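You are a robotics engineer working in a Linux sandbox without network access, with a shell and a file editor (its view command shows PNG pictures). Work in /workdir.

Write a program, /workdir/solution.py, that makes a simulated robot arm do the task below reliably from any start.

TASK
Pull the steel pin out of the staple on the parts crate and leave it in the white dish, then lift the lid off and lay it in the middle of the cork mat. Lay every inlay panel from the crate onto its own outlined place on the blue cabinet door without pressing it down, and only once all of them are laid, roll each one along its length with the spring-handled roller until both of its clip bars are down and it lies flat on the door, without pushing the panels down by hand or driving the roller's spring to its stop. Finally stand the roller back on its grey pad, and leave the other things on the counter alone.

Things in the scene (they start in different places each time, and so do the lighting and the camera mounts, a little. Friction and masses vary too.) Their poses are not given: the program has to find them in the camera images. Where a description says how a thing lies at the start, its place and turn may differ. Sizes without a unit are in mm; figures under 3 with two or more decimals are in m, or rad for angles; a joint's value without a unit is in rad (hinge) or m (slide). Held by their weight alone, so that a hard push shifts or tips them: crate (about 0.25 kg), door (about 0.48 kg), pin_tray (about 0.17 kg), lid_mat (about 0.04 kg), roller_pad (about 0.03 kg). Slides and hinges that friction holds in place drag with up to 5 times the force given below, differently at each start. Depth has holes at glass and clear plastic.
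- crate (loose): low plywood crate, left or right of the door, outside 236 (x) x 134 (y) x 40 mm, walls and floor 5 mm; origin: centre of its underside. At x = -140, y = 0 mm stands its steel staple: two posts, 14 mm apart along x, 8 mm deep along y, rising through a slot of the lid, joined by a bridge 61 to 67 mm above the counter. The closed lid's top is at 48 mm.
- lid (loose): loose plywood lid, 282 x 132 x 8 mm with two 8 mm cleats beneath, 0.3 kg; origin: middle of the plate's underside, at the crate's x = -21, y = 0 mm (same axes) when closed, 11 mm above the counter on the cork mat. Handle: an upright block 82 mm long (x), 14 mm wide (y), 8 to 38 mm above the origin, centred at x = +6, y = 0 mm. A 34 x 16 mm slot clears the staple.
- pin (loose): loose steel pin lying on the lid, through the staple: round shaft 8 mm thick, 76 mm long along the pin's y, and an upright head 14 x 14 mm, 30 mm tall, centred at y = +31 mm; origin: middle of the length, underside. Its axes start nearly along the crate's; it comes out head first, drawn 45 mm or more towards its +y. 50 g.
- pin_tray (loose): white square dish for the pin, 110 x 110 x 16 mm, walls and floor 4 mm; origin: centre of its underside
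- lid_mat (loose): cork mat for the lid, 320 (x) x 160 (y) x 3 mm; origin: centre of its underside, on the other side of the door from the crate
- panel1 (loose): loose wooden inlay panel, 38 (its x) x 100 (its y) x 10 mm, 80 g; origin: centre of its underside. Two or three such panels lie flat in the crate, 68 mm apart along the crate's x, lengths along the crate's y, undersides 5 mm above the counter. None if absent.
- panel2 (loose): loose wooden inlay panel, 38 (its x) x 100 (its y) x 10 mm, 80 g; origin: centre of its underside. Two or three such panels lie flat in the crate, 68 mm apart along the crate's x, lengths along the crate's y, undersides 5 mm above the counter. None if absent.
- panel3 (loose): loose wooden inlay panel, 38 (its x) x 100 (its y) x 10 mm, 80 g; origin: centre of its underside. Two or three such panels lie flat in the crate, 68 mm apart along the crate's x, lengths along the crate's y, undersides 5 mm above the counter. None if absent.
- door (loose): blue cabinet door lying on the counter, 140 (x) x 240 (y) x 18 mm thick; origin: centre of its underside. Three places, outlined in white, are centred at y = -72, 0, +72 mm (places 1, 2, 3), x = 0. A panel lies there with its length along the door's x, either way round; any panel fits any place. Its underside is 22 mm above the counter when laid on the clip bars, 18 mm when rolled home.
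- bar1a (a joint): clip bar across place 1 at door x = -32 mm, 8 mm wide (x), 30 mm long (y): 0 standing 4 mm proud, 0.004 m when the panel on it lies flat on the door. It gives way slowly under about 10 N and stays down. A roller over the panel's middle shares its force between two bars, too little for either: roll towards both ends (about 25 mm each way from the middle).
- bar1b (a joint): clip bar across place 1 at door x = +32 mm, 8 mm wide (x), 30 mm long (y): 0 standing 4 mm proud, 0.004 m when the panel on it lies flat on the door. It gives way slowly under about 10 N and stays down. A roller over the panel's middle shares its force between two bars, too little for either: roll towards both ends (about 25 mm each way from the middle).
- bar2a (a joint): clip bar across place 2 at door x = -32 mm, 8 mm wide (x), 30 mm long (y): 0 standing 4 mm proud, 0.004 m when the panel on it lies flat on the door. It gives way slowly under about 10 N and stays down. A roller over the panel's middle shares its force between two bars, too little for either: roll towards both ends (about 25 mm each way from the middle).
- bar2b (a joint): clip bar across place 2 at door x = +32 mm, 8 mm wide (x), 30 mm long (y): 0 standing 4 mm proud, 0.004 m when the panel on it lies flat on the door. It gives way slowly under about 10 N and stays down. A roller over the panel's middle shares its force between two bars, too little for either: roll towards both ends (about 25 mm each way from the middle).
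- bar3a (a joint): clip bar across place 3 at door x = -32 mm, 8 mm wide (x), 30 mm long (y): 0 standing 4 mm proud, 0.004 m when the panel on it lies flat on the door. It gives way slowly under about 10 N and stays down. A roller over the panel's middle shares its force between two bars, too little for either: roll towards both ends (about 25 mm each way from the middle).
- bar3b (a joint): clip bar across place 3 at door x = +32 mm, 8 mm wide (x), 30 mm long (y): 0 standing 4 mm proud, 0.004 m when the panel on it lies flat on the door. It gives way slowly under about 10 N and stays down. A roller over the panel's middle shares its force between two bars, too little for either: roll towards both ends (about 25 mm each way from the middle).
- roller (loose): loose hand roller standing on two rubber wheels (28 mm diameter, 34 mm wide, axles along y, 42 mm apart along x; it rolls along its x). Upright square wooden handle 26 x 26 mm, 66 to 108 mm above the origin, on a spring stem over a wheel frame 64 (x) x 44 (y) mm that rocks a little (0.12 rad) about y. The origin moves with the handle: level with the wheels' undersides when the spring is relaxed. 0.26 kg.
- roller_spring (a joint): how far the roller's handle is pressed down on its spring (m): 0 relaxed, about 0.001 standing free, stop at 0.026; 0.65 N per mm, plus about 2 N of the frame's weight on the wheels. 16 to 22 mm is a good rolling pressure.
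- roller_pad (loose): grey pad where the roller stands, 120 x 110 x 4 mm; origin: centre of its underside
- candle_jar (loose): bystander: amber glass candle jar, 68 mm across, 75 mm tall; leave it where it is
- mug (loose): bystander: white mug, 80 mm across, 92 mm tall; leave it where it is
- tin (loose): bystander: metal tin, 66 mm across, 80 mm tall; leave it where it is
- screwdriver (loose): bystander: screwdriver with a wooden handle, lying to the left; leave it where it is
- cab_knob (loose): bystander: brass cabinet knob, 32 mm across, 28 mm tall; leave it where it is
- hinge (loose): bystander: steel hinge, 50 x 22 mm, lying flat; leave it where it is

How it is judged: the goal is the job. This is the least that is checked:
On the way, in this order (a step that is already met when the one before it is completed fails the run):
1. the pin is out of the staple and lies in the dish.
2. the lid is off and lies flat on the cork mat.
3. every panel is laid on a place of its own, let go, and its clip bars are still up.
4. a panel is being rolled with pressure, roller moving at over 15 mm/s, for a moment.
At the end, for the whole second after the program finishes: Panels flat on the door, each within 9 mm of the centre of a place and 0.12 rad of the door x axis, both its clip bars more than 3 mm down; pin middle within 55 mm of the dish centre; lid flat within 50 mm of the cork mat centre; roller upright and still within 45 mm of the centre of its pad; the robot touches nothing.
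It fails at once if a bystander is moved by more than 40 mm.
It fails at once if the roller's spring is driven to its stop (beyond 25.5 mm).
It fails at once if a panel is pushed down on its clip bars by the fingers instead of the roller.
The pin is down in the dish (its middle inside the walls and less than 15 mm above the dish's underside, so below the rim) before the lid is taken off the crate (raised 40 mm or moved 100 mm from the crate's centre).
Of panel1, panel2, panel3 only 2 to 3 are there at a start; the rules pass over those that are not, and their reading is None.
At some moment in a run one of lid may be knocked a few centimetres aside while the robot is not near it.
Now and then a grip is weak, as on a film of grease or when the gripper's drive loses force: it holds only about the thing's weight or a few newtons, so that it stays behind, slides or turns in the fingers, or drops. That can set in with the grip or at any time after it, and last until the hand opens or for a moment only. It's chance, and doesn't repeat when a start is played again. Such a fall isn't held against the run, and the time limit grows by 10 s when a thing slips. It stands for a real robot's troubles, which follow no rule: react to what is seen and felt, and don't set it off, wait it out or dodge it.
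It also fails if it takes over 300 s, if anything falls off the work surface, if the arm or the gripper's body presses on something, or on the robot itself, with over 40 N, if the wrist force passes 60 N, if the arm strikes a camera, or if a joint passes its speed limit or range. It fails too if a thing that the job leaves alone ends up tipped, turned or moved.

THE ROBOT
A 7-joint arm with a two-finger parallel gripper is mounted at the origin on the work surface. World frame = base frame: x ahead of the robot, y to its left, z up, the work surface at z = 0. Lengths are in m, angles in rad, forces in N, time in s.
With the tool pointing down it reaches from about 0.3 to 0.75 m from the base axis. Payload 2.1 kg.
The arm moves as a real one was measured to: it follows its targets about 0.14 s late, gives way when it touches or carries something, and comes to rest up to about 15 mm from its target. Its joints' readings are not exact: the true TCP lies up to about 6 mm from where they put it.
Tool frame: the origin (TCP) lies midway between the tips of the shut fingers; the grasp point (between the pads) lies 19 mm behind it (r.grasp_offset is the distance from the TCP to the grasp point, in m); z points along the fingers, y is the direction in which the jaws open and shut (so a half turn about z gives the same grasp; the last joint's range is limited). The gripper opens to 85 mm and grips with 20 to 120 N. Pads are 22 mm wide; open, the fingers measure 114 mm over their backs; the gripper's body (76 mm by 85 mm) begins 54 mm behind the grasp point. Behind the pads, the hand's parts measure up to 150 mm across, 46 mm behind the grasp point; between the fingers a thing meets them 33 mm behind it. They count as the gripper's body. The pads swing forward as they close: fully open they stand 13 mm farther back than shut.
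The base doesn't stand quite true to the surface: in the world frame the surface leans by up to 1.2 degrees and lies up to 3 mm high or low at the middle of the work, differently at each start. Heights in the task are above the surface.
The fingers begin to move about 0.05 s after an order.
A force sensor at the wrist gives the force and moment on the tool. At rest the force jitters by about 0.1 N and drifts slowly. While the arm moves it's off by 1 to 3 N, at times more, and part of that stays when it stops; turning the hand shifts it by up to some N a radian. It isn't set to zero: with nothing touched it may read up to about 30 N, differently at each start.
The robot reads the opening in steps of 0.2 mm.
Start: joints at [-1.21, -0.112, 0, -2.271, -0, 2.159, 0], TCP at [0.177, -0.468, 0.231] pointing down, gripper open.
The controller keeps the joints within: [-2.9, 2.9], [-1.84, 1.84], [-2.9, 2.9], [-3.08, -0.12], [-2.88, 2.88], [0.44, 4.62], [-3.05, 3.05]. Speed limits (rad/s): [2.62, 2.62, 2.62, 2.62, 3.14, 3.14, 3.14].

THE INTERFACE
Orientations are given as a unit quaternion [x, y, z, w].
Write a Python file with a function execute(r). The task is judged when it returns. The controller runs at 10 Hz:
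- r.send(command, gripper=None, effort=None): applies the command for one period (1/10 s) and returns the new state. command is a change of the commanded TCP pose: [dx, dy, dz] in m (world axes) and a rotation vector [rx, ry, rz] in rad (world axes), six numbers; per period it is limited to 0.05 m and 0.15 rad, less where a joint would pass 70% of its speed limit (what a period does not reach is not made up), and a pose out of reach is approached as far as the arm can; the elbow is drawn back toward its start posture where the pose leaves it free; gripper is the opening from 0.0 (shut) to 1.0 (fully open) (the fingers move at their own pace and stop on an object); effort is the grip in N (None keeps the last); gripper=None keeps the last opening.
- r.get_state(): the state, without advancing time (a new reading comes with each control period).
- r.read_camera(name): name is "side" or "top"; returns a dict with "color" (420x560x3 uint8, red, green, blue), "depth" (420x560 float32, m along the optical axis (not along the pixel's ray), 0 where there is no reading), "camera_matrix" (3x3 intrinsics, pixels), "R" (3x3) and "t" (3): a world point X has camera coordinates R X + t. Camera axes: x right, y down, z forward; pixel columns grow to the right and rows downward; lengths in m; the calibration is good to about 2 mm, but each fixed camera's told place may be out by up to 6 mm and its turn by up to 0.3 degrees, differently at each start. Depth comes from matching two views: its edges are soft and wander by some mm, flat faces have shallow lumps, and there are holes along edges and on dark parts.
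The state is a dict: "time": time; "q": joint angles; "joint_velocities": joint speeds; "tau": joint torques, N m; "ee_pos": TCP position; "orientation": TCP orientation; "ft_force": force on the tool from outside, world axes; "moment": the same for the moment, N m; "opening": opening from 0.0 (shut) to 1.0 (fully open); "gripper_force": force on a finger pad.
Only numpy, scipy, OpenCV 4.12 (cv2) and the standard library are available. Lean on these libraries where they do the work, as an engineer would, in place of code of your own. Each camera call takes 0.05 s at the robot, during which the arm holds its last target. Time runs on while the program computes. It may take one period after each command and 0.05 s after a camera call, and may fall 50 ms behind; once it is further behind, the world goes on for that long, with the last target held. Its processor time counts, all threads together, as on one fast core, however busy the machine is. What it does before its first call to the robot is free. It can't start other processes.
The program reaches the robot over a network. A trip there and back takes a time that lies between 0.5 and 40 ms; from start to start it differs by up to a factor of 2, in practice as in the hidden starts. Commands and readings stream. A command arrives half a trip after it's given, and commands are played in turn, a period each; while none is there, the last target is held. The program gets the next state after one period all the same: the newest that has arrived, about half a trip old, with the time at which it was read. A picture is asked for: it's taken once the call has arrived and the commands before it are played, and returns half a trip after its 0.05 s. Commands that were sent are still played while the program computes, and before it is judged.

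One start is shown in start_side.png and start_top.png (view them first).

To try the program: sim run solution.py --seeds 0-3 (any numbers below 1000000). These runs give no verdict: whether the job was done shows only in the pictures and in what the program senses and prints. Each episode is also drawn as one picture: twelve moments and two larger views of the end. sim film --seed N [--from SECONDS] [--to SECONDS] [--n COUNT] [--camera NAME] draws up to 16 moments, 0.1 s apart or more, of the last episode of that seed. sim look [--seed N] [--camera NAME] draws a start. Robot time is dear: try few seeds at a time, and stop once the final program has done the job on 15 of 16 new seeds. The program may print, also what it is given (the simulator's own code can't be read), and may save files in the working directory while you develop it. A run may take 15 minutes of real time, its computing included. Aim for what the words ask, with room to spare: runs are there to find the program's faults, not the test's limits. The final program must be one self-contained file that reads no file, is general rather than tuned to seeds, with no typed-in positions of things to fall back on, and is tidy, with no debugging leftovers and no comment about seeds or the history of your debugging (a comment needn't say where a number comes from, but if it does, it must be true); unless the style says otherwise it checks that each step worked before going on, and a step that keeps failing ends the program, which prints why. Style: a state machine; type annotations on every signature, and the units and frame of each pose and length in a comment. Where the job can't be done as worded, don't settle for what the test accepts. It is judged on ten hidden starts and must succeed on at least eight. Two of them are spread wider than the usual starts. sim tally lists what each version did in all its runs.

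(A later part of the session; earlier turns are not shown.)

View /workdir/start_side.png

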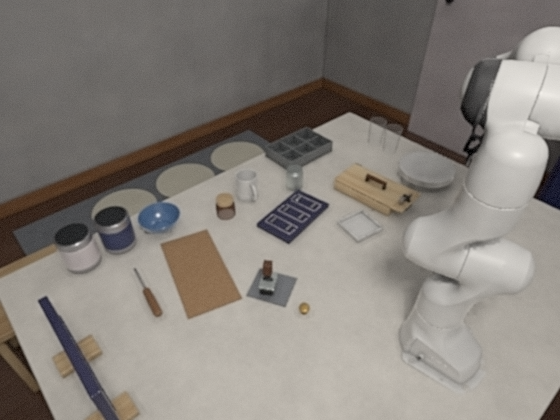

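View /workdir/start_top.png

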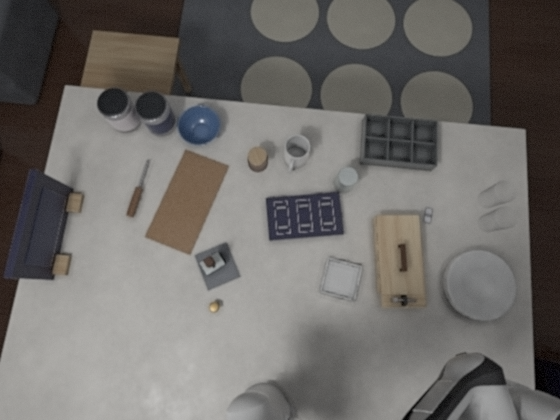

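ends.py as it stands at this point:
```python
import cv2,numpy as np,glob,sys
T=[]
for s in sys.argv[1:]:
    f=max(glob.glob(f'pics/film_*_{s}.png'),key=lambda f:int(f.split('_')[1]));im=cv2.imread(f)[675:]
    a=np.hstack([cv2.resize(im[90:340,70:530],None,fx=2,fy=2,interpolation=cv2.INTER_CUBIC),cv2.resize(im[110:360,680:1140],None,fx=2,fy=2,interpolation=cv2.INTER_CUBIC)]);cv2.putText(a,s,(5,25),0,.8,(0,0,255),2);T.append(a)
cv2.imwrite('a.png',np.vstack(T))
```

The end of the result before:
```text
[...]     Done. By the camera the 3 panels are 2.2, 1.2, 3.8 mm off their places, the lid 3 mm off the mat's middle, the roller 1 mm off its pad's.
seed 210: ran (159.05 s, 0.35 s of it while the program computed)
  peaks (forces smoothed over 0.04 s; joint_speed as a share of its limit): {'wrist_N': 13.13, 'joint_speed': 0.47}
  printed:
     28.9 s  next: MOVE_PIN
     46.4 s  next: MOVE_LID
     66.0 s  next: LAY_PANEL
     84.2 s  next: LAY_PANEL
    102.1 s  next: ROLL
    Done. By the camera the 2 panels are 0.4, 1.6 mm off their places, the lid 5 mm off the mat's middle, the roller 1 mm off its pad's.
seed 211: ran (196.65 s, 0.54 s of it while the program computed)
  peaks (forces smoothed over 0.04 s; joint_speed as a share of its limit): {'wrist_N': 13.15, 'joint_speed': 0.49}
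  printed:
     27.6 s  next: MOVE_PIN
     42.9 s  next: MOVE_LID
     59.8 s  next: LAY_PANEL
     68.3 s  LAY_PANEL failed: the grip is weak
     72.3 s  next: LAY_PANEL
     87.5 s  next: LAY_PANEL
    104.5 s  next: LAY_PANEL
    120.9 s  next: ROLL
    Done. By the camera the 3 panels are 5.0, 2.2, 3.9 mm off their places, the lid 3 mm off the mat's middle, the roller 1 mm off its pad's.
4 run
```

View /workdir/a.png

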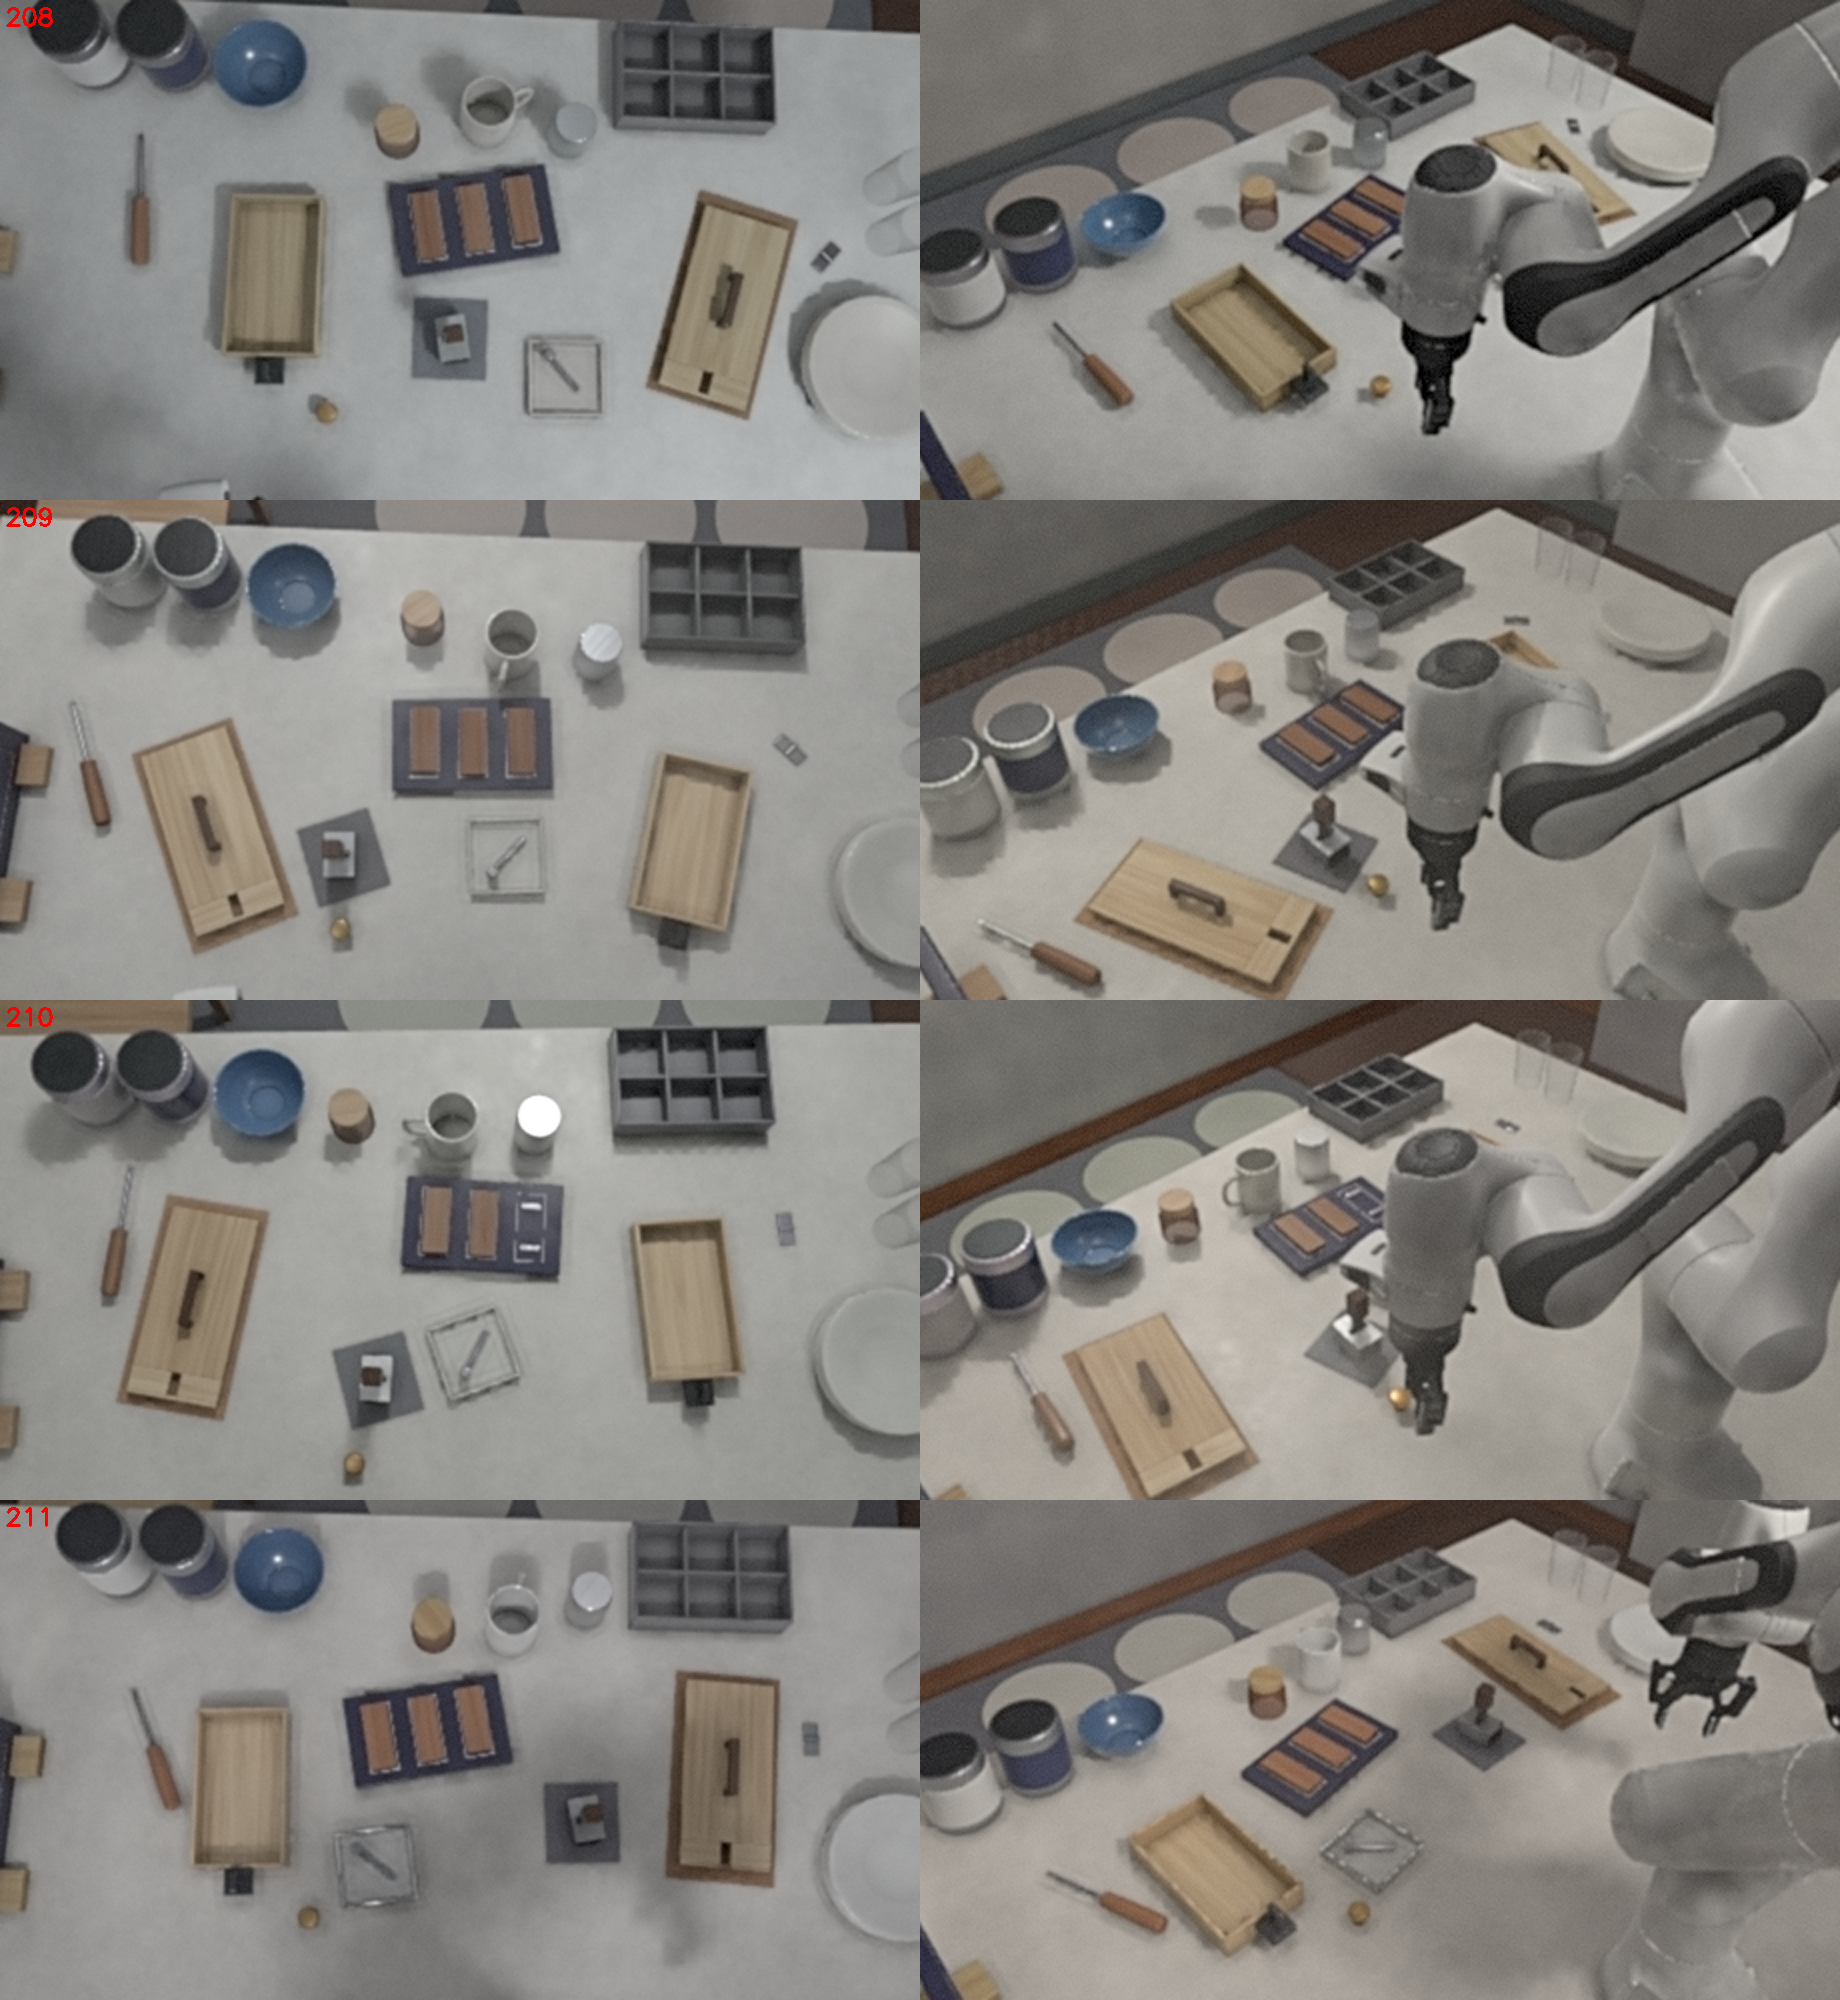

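```bash
cd /workdir && sim run solution.py --seeds 212-215 | grep -v "next: \(DONE\)\|drawn" ; python3 ends.py 212 213 214 215; sim tally | tail -4
```

View /workdir/a.png

```text
seed 212: ran (213.19 s, 0.49 s of it while the program computed)
  peaks (forces smoothed over 0.04 s; joint_speed as a share of its limit): {'wrist_N': 13.15, 'joint_speed': 0.44}
  printed:
     29.8 s  next: MOVE_PIN
     48.1 s  next: MOVE_LID
     67.0 s  next: LAY_PANEL
     84.2 s  next: LAY_PANEL
     99.6 s  next: LAY_PANEL
    116.7 s  next: LAY_PANEL
    135.3 s  next: ROLL
    Done. By the camera the 3 panels are 2.9, 1.3, 2.5 mm off their places, the lid 4 mm off the mat's middle, the roller 2 mm off its pad's.
seed 213: ran (155.28 s, 0.31 s of it while the program computed)
  peaks (forces smoothed over 0.04 s; joint_speed as a share of its limit): {'wrist_N': 13.02, 'joint_speed': 0.46}
  printed:
     28.6 s  next: MOVE_PIN
     46.4 s  next: MOVE_LID
     64.4 s  next: LAY_PANEL
     81.5 s  next: LAY_PANEL
    100.8 s  next: ROLL
    Done. By the camera the 2 panels are 1.8, 3.5 mm off their places, the lid 3 mm off the mat's middle, the roller 1 mm off its pad's.
seed 214: ran (156.1 s, 0.31 s of it while the program computed)
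  peaks (forces smoothed over 0.04 s; joint_speed as a share of its limit): {'wrist_N': 13.21, 'joint_speed': 0.47}
  printed:
     27.8 s  next: MOVE_PIN
     45.7 s  next: MOVE_LID
     64.3 s  next: LAY_PANEL
     81.8 s  next: LAY_PANEL
    100.0 s  next: ROLL
    Done. By the camera the 2 panels are 3.5, 1.1 mm off their places, the lid 3 mm off the mat's middle, the roller 5 mm off its pad's.
seed 215: ran (176.71 s, 0.37 s of it while the program computed)
  peaks (forces smoothed over 0.04 s; joint_speed as a share of its limit): {'wrist_N': 13.21, 'joint_speed': 0.5}
  printed:
     28.0 s  next: MOVE_PIN
     43.7 s  next: MOVE_LID
     61.4 s  next: MOVE_LID
     75.3 s  next: LAY_PANEL
     92.9 s  next: FREE_PANEL
    104.0 s  next: LAY_PANEL
    120.7 s  next: ROLL
    Done. By the camera the 2 panels are 3.0, 1.7 mm off their places, the lid 0 mm off the mat's middle, the roller 2 mm off its pad's.
4 run
version 18, dev.py: 3 runs, on seeds 15,41,58; peak wrist force 14 N, highest fall 0 mm, largest shift of a thing to be left alone 17 mm
version 19, devB.py: 1 runs, on seeds 35; peak wrist force 13 N, highest fall 5 mm, largest shift of a thing to be left alone 0 mm
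version 20, solution.py: 4 runs, on seeds 100-103; peak wrist force 14 N, highest fall 0 mm, largest shift of a thing to be left alone 24 mm
version 21, solution.py as it stands: 16 runs, on seeds 200-215; peak wrist force 14 N, highest fall 0 mm, largest shift of a thing to be left alone 19 mm
```

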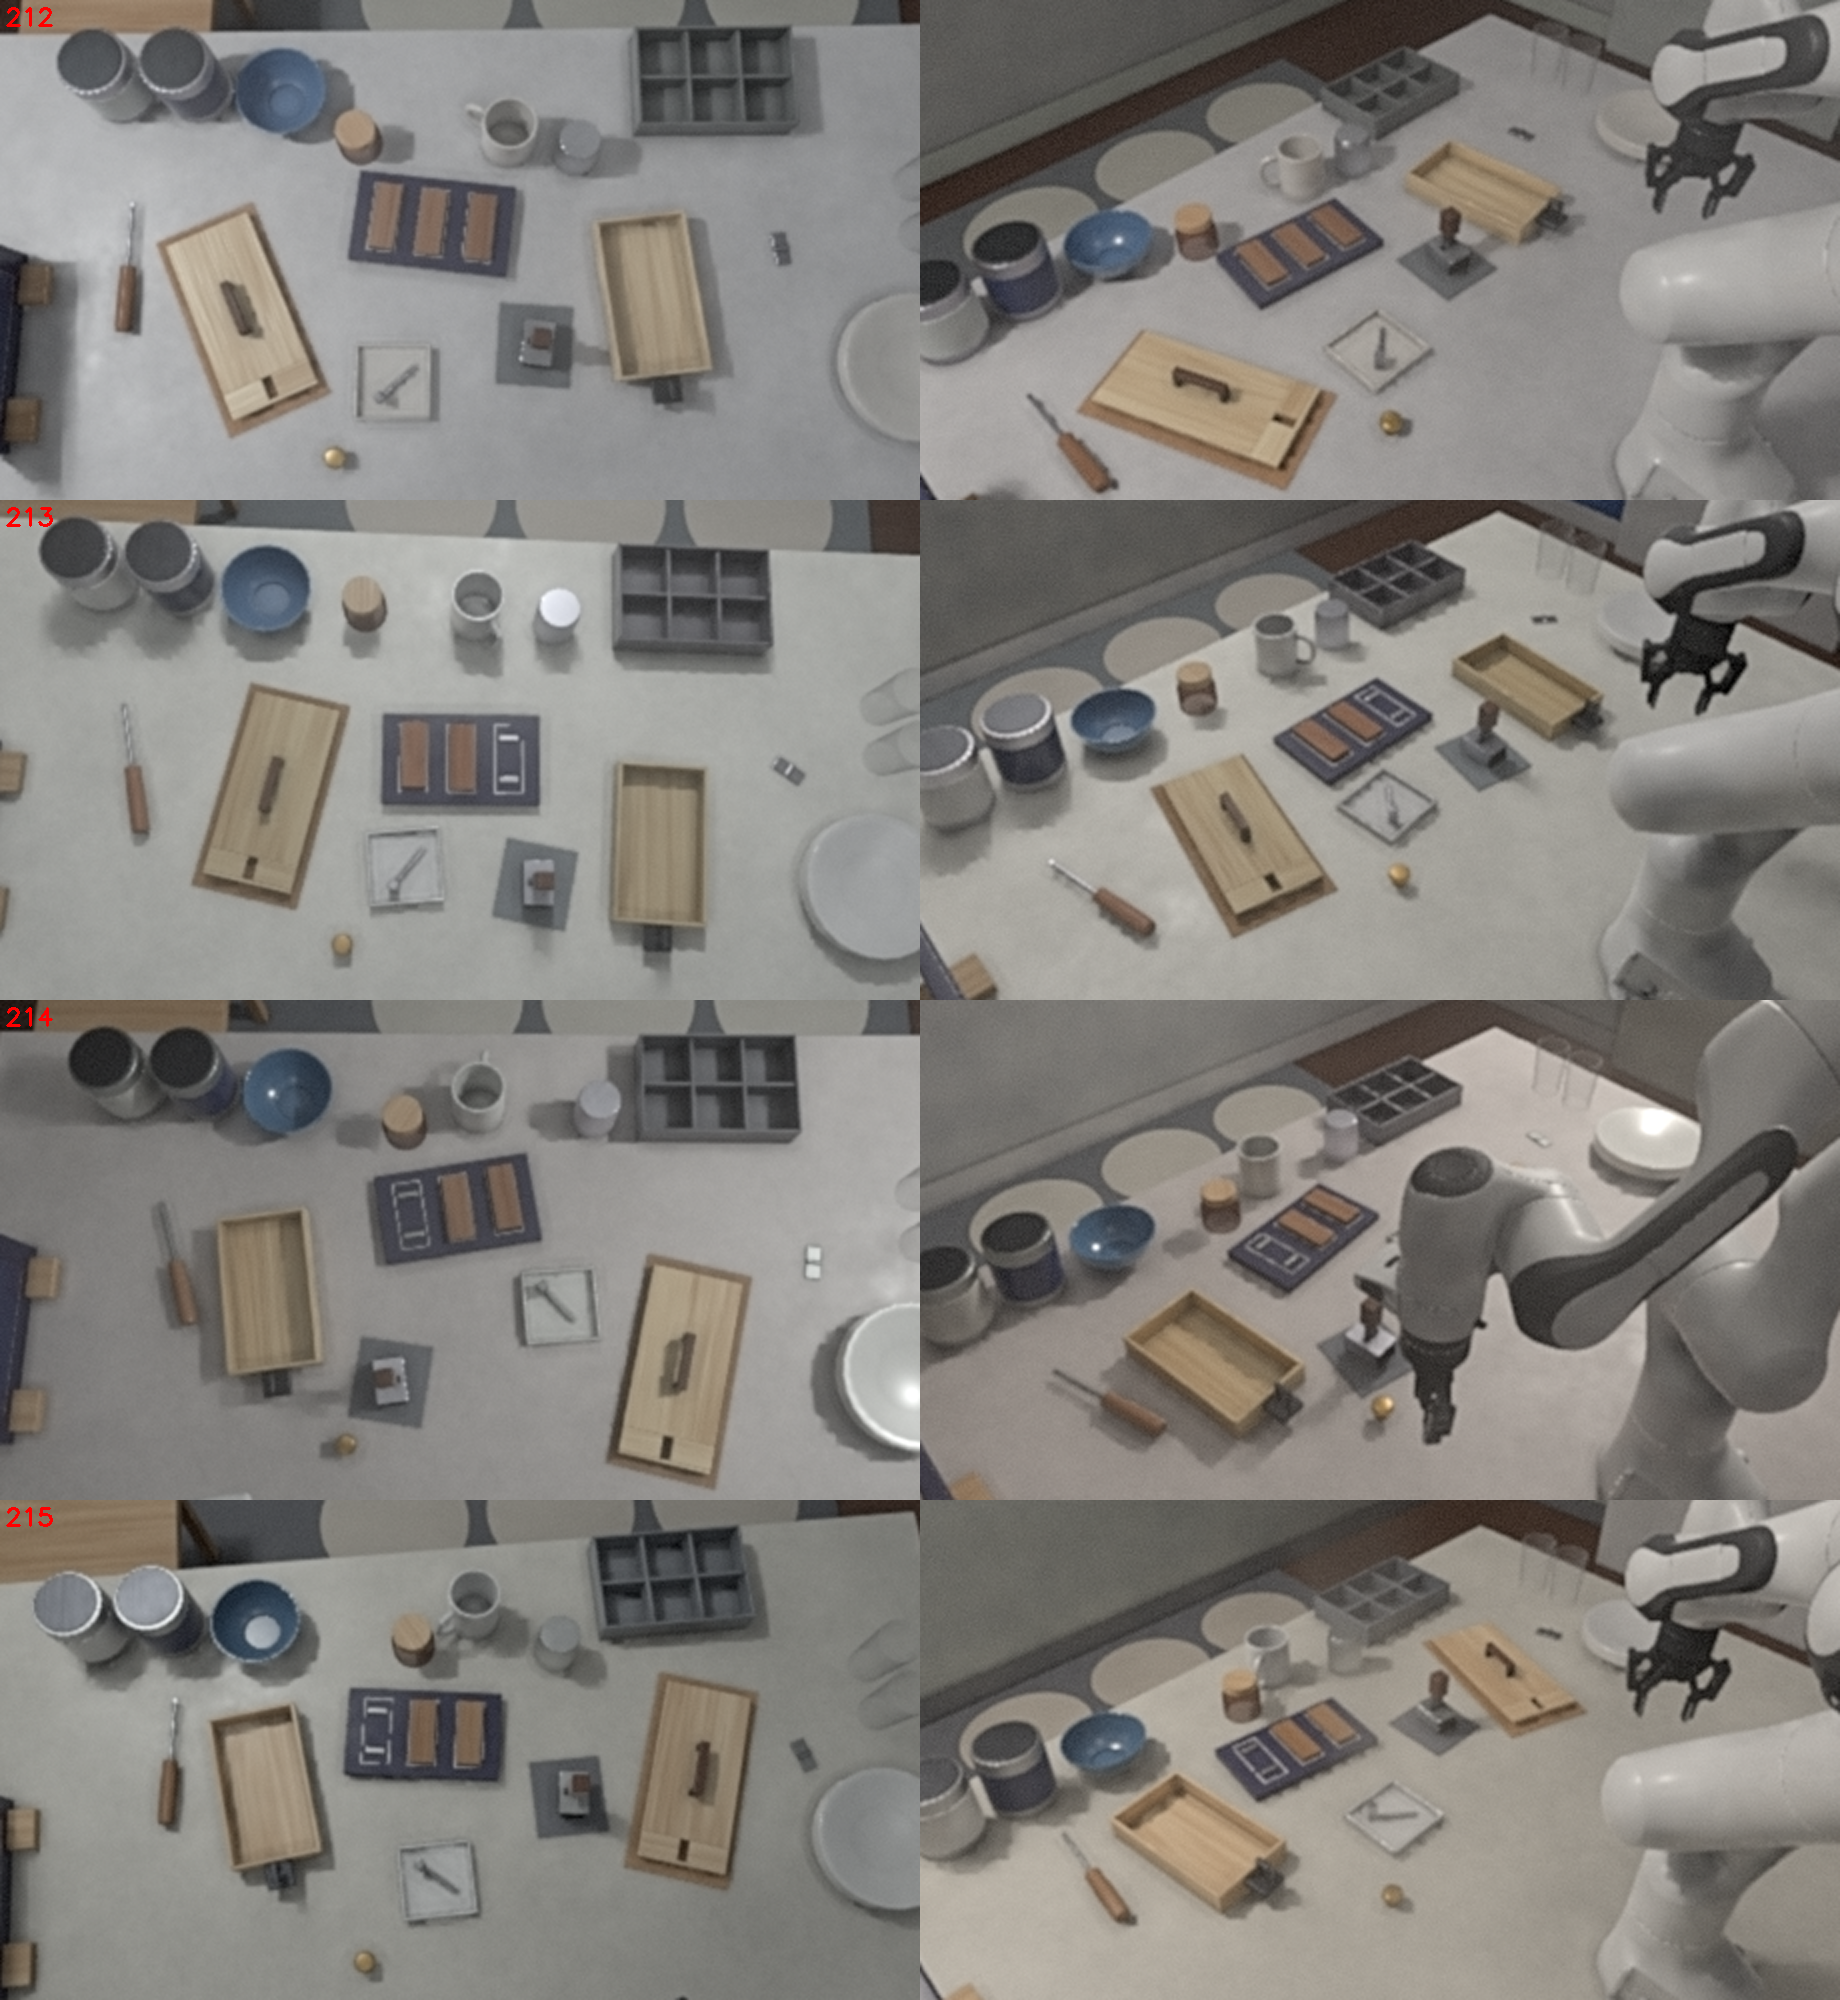

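```bash
cd /workdir && mkdir -p lk; for s in 100 101 102 103 $(seq 200 215); do f=$(sim look --seed $s --camera top | awk '/picture/{print $2}'); cp $f lk/$s.png; done; python3 - <<'E'
import cv2,numpy as np,glob
T=[]
for s in [100,101,102,103]+list(range(200,216)):
    f=max(glob.glob(f'pics/film_*_{s}.png'),key=lambda f:int(f.split('_')[1]));e=cv2.resize(cv2.imread(f,0)[675:,:600],(560,420),interpolation=cv2.INTER_AREA);a=cv2.imread(f'lk/{s}.png',0)
    im=np.dstack([a,e,e])[90:330,70:500];im=cv2.resize(im,None,fx=1.15,fy=1.15);cv2.putText(im,str(s),(5,20),0,.7,(0,0,255),2);T.append(im)
cv2.imwrite('a.png',np.vstack([np.hstack(T[i:i+4]) for i in range(0,20,4)]))
E
```

View /workdir/a.png

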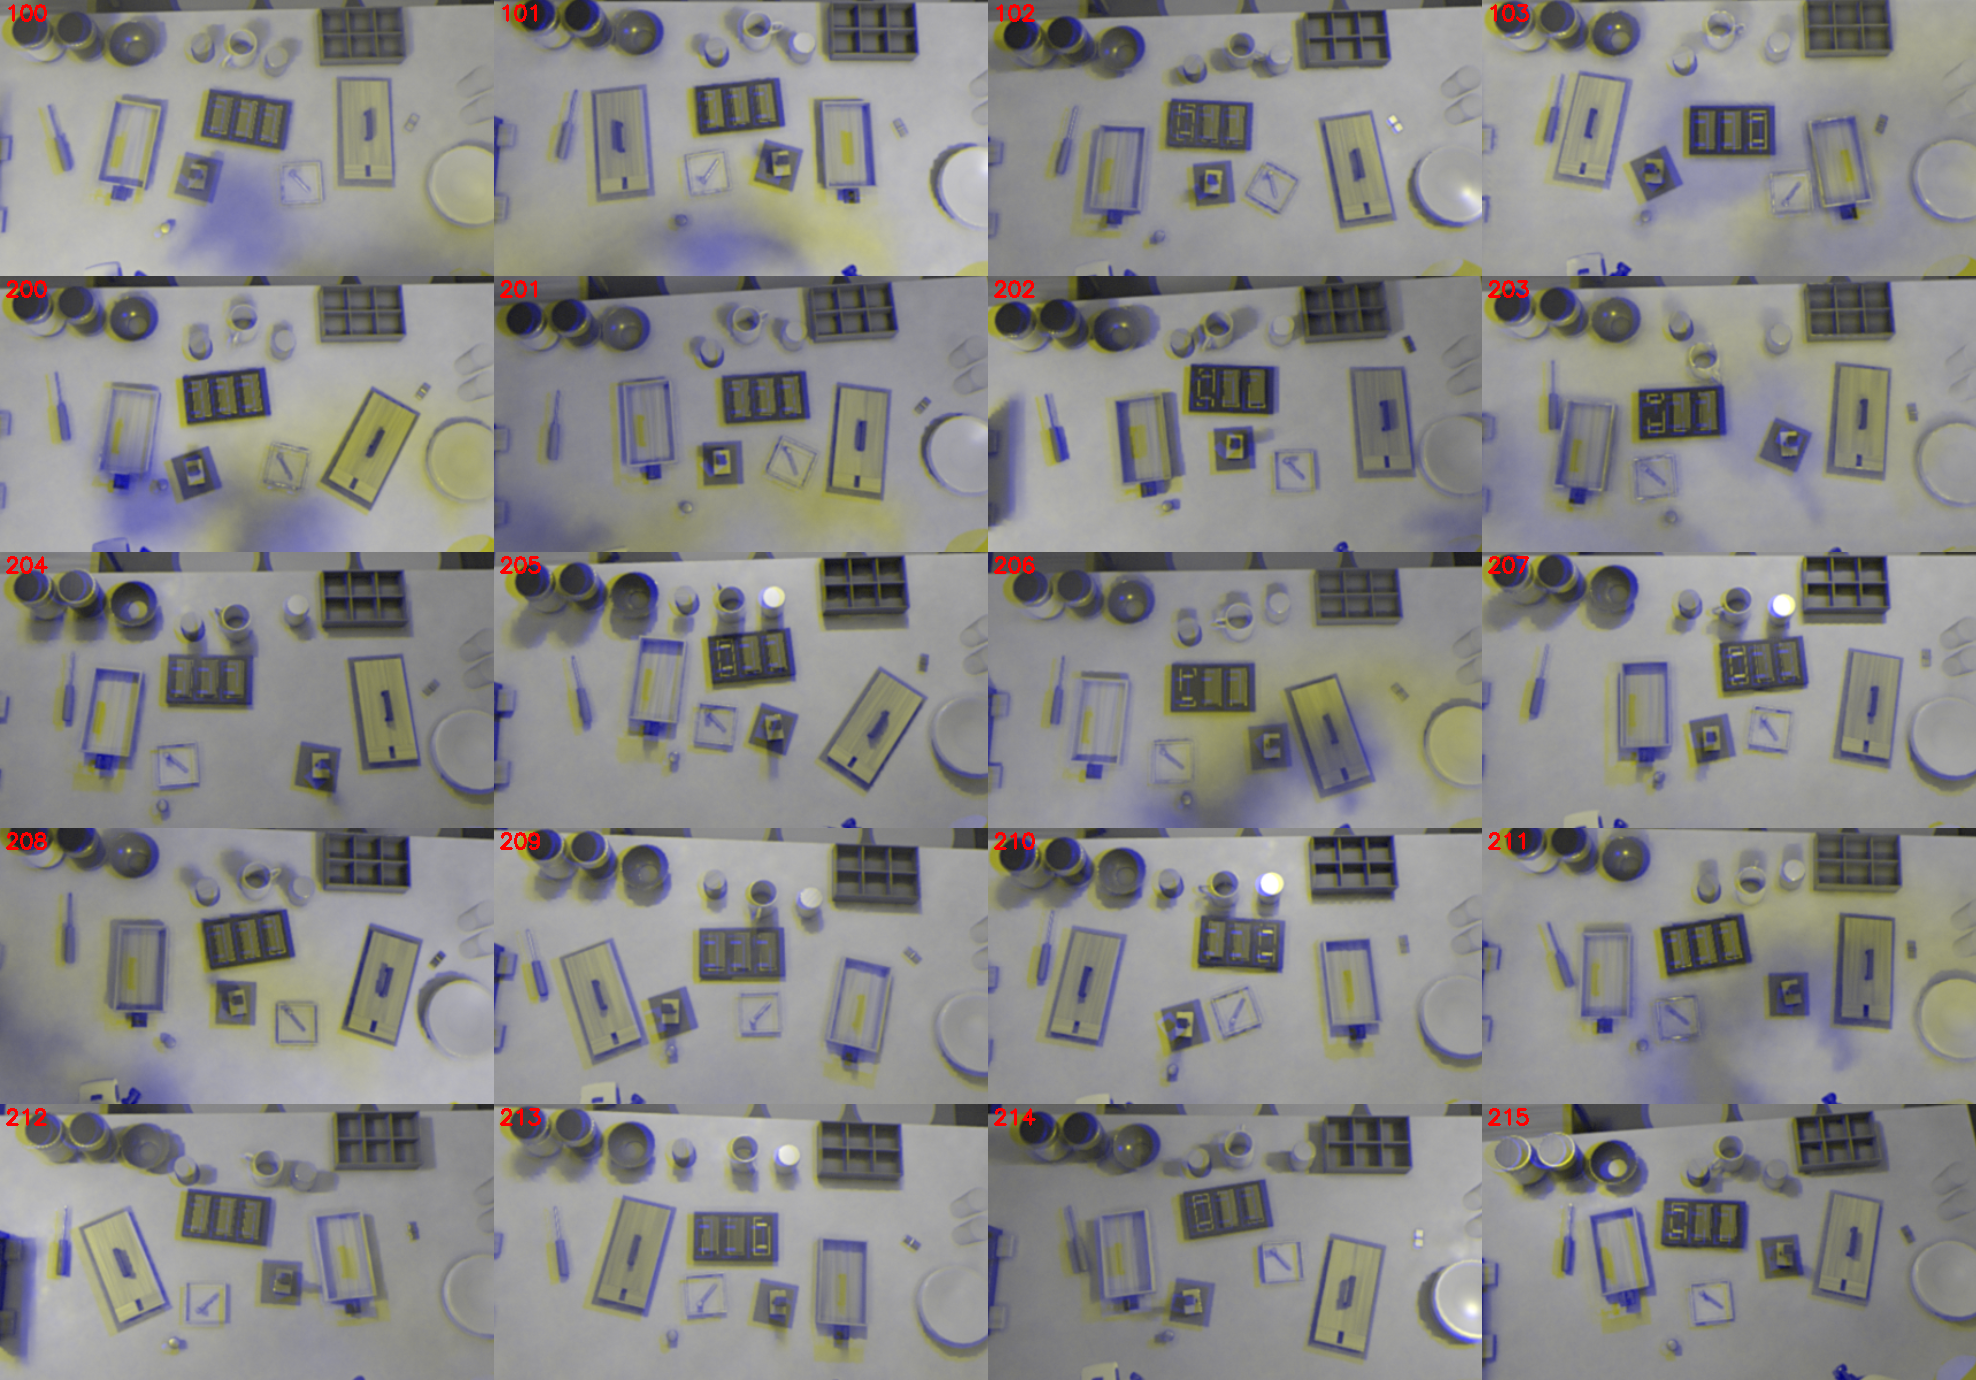

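```bash
cd /workdir && f1=$(sim film --seed 103 --from 0 --to 45 --n 16 --camera top | awk '/picture/{print $2}'); f2=$(sim film --seed 203 --from 0 --to 45 --n 16 --camera top | awk '/picture/{print $2}'); python3 -c "
import cv2,numpy as np
a,b=cv2.imread('$f1'),cv2.imread('$f2');print(a.shape);cv2.imwrite('a.png',a);cv2.imwrite('b.png',b)"
```

View /workdir/a.png

View /workdir/b.png

```text
(900, 1200, 3)
```

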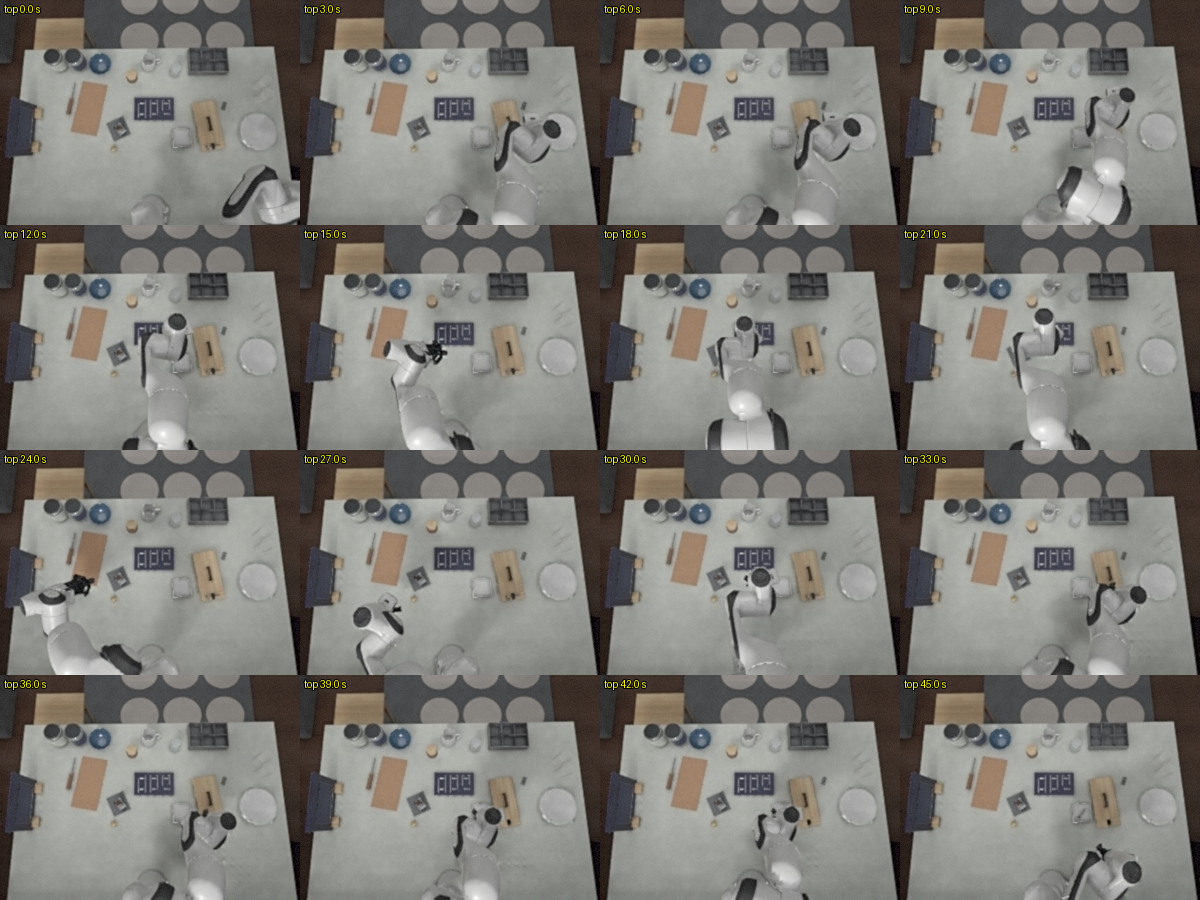

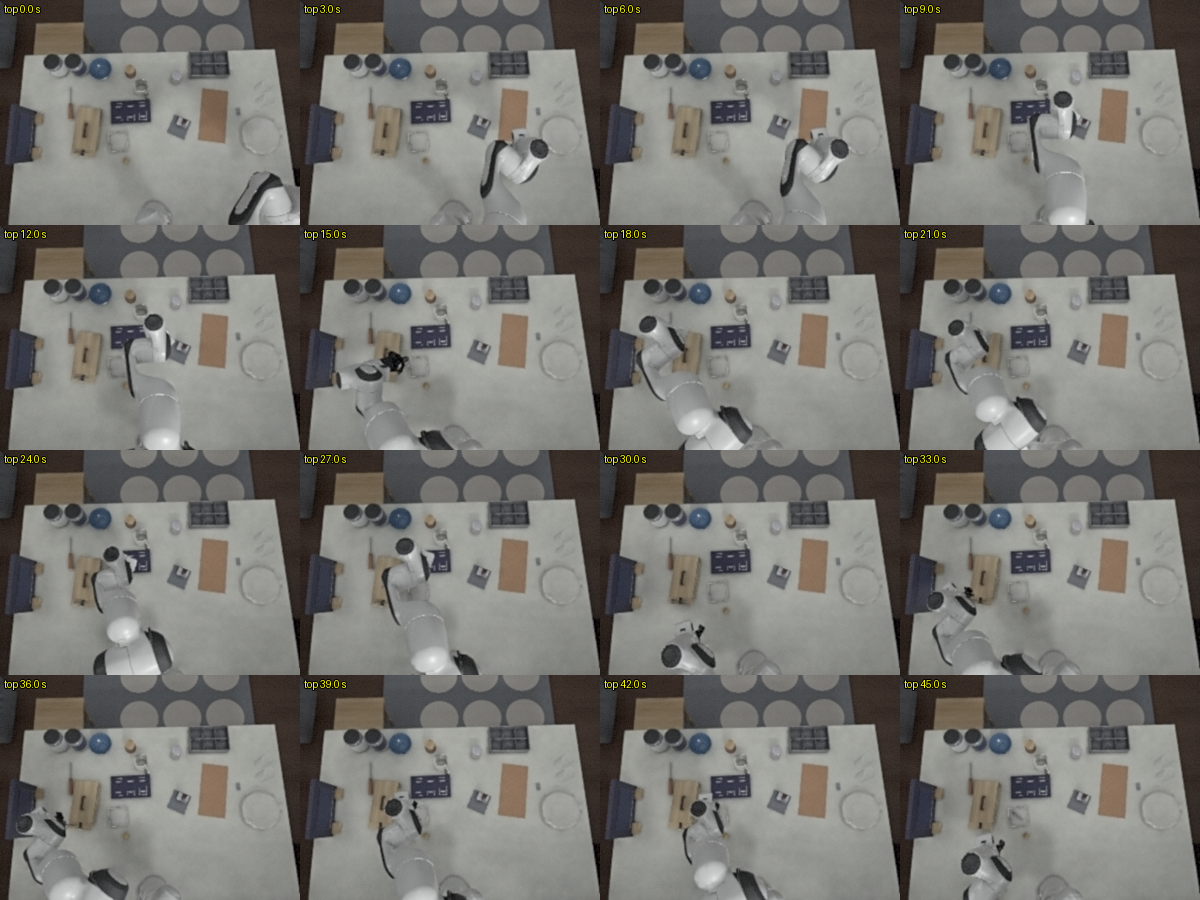

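```bash
cd /workdir && f=$(sim film --seed 203 --from 15 --to 30 --n 16 --camera side | awk '/picture/{print $2}'); python3 -c "
import cv2,numpy as np
a=cv2.imread('$f');T=[]
for i in range(16):
    t=a[i//4*225:,i%4*300:][105:185,75:175];t=cv2.resize(t,None,fx=4.5,fy=4.5,interpolation=cv2.INTER_CUBIC);cv2.putText(t,str(15+i),(5,25),0,.8,(0,0,255),2);t[:,::90]=(0,255,0);T.append(t)
cv2.imwrite('a.png',np.vstack([np.hstack(T[i:i+4]) for i in range(0,16,4)]))"; grep -n -i "seed\|debug\|pickle\|open(" solution.py; wc -l solution.py
```

View /workdir/a.png

```text
1346 solution.py
```

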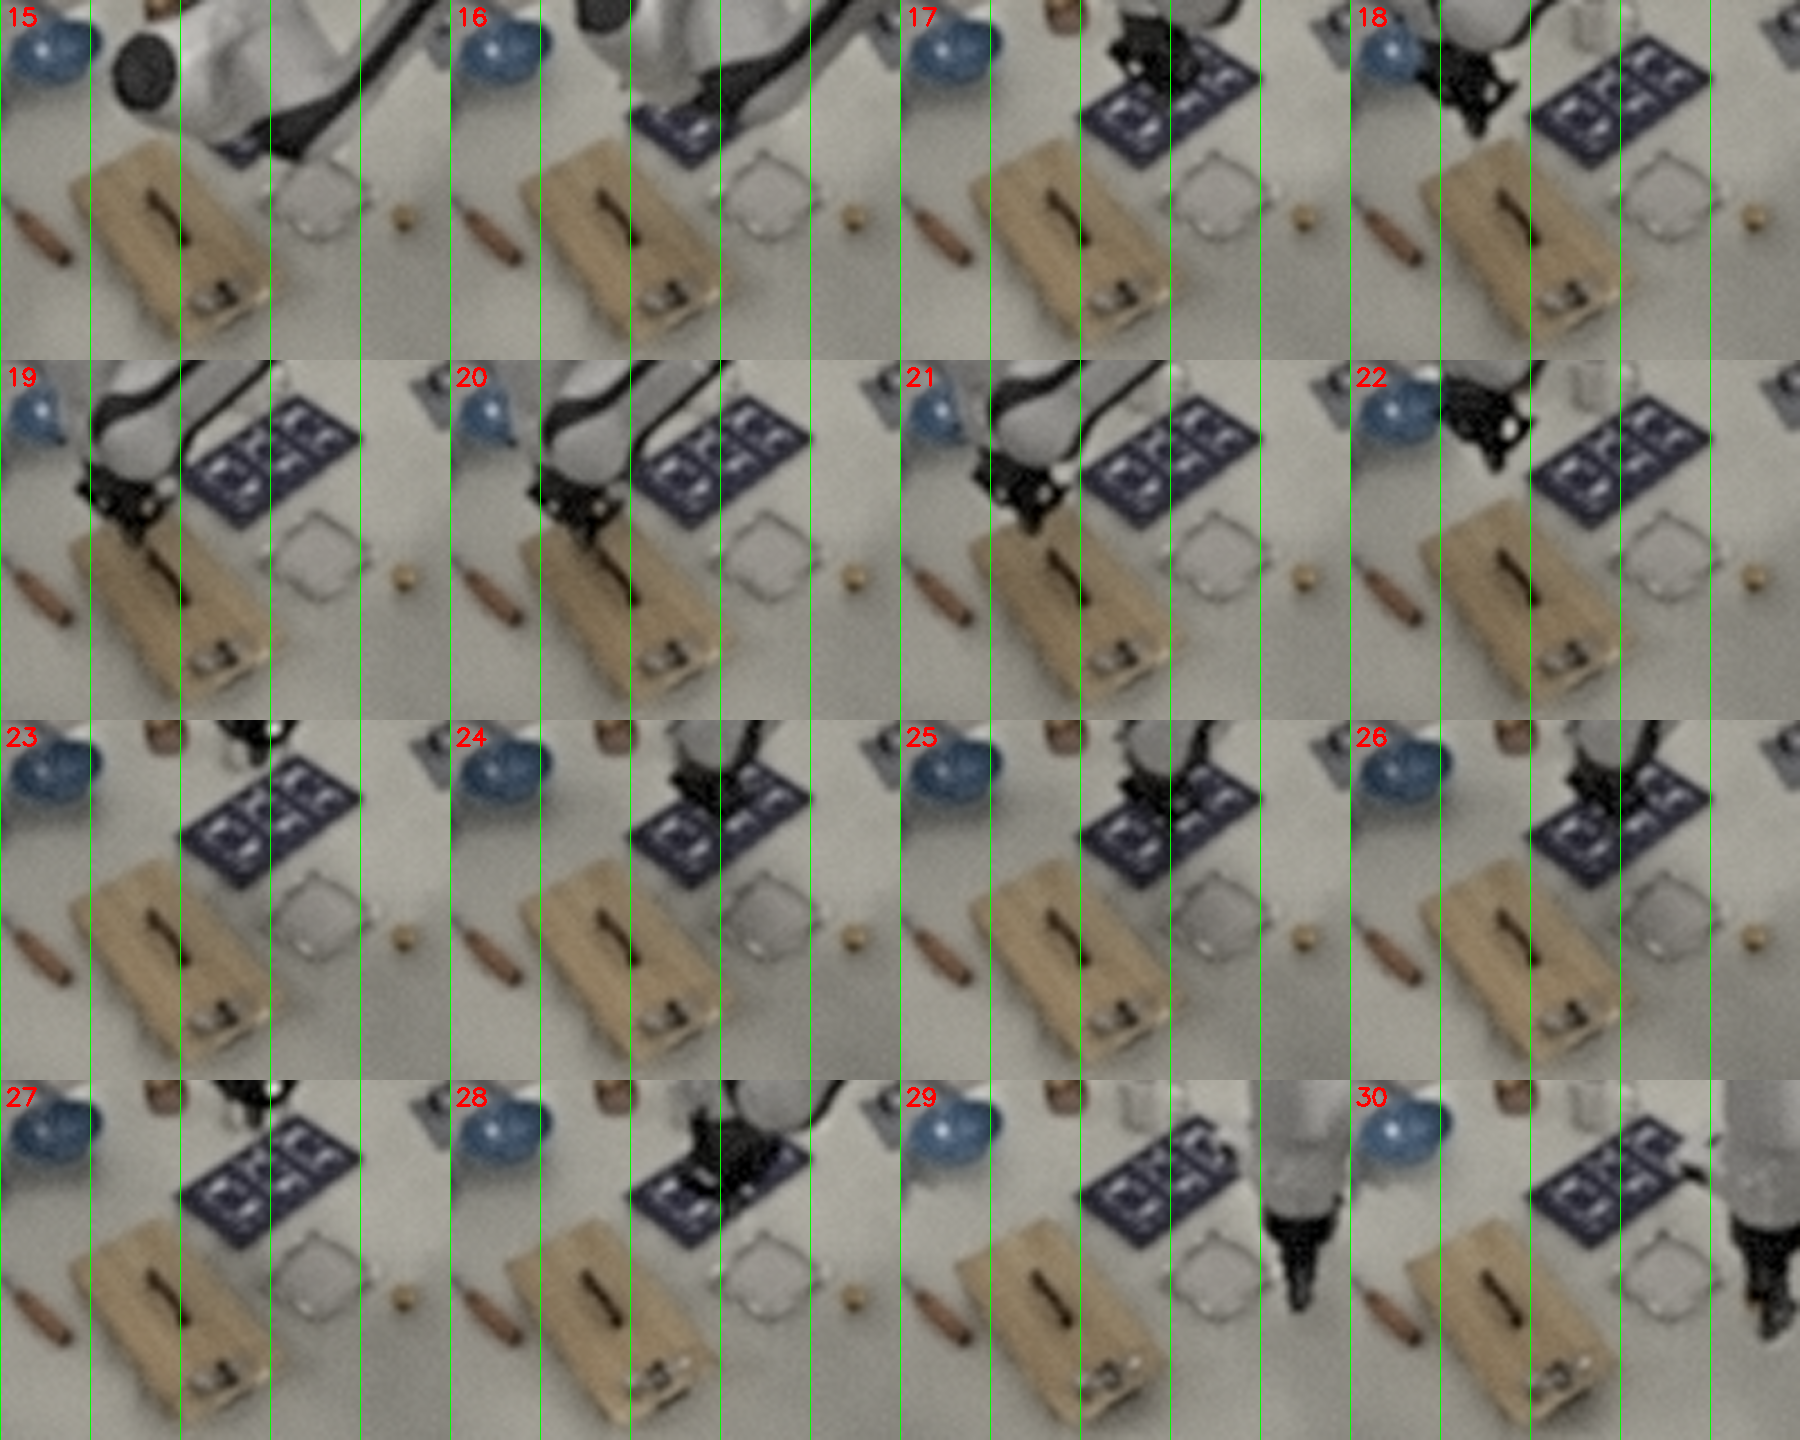

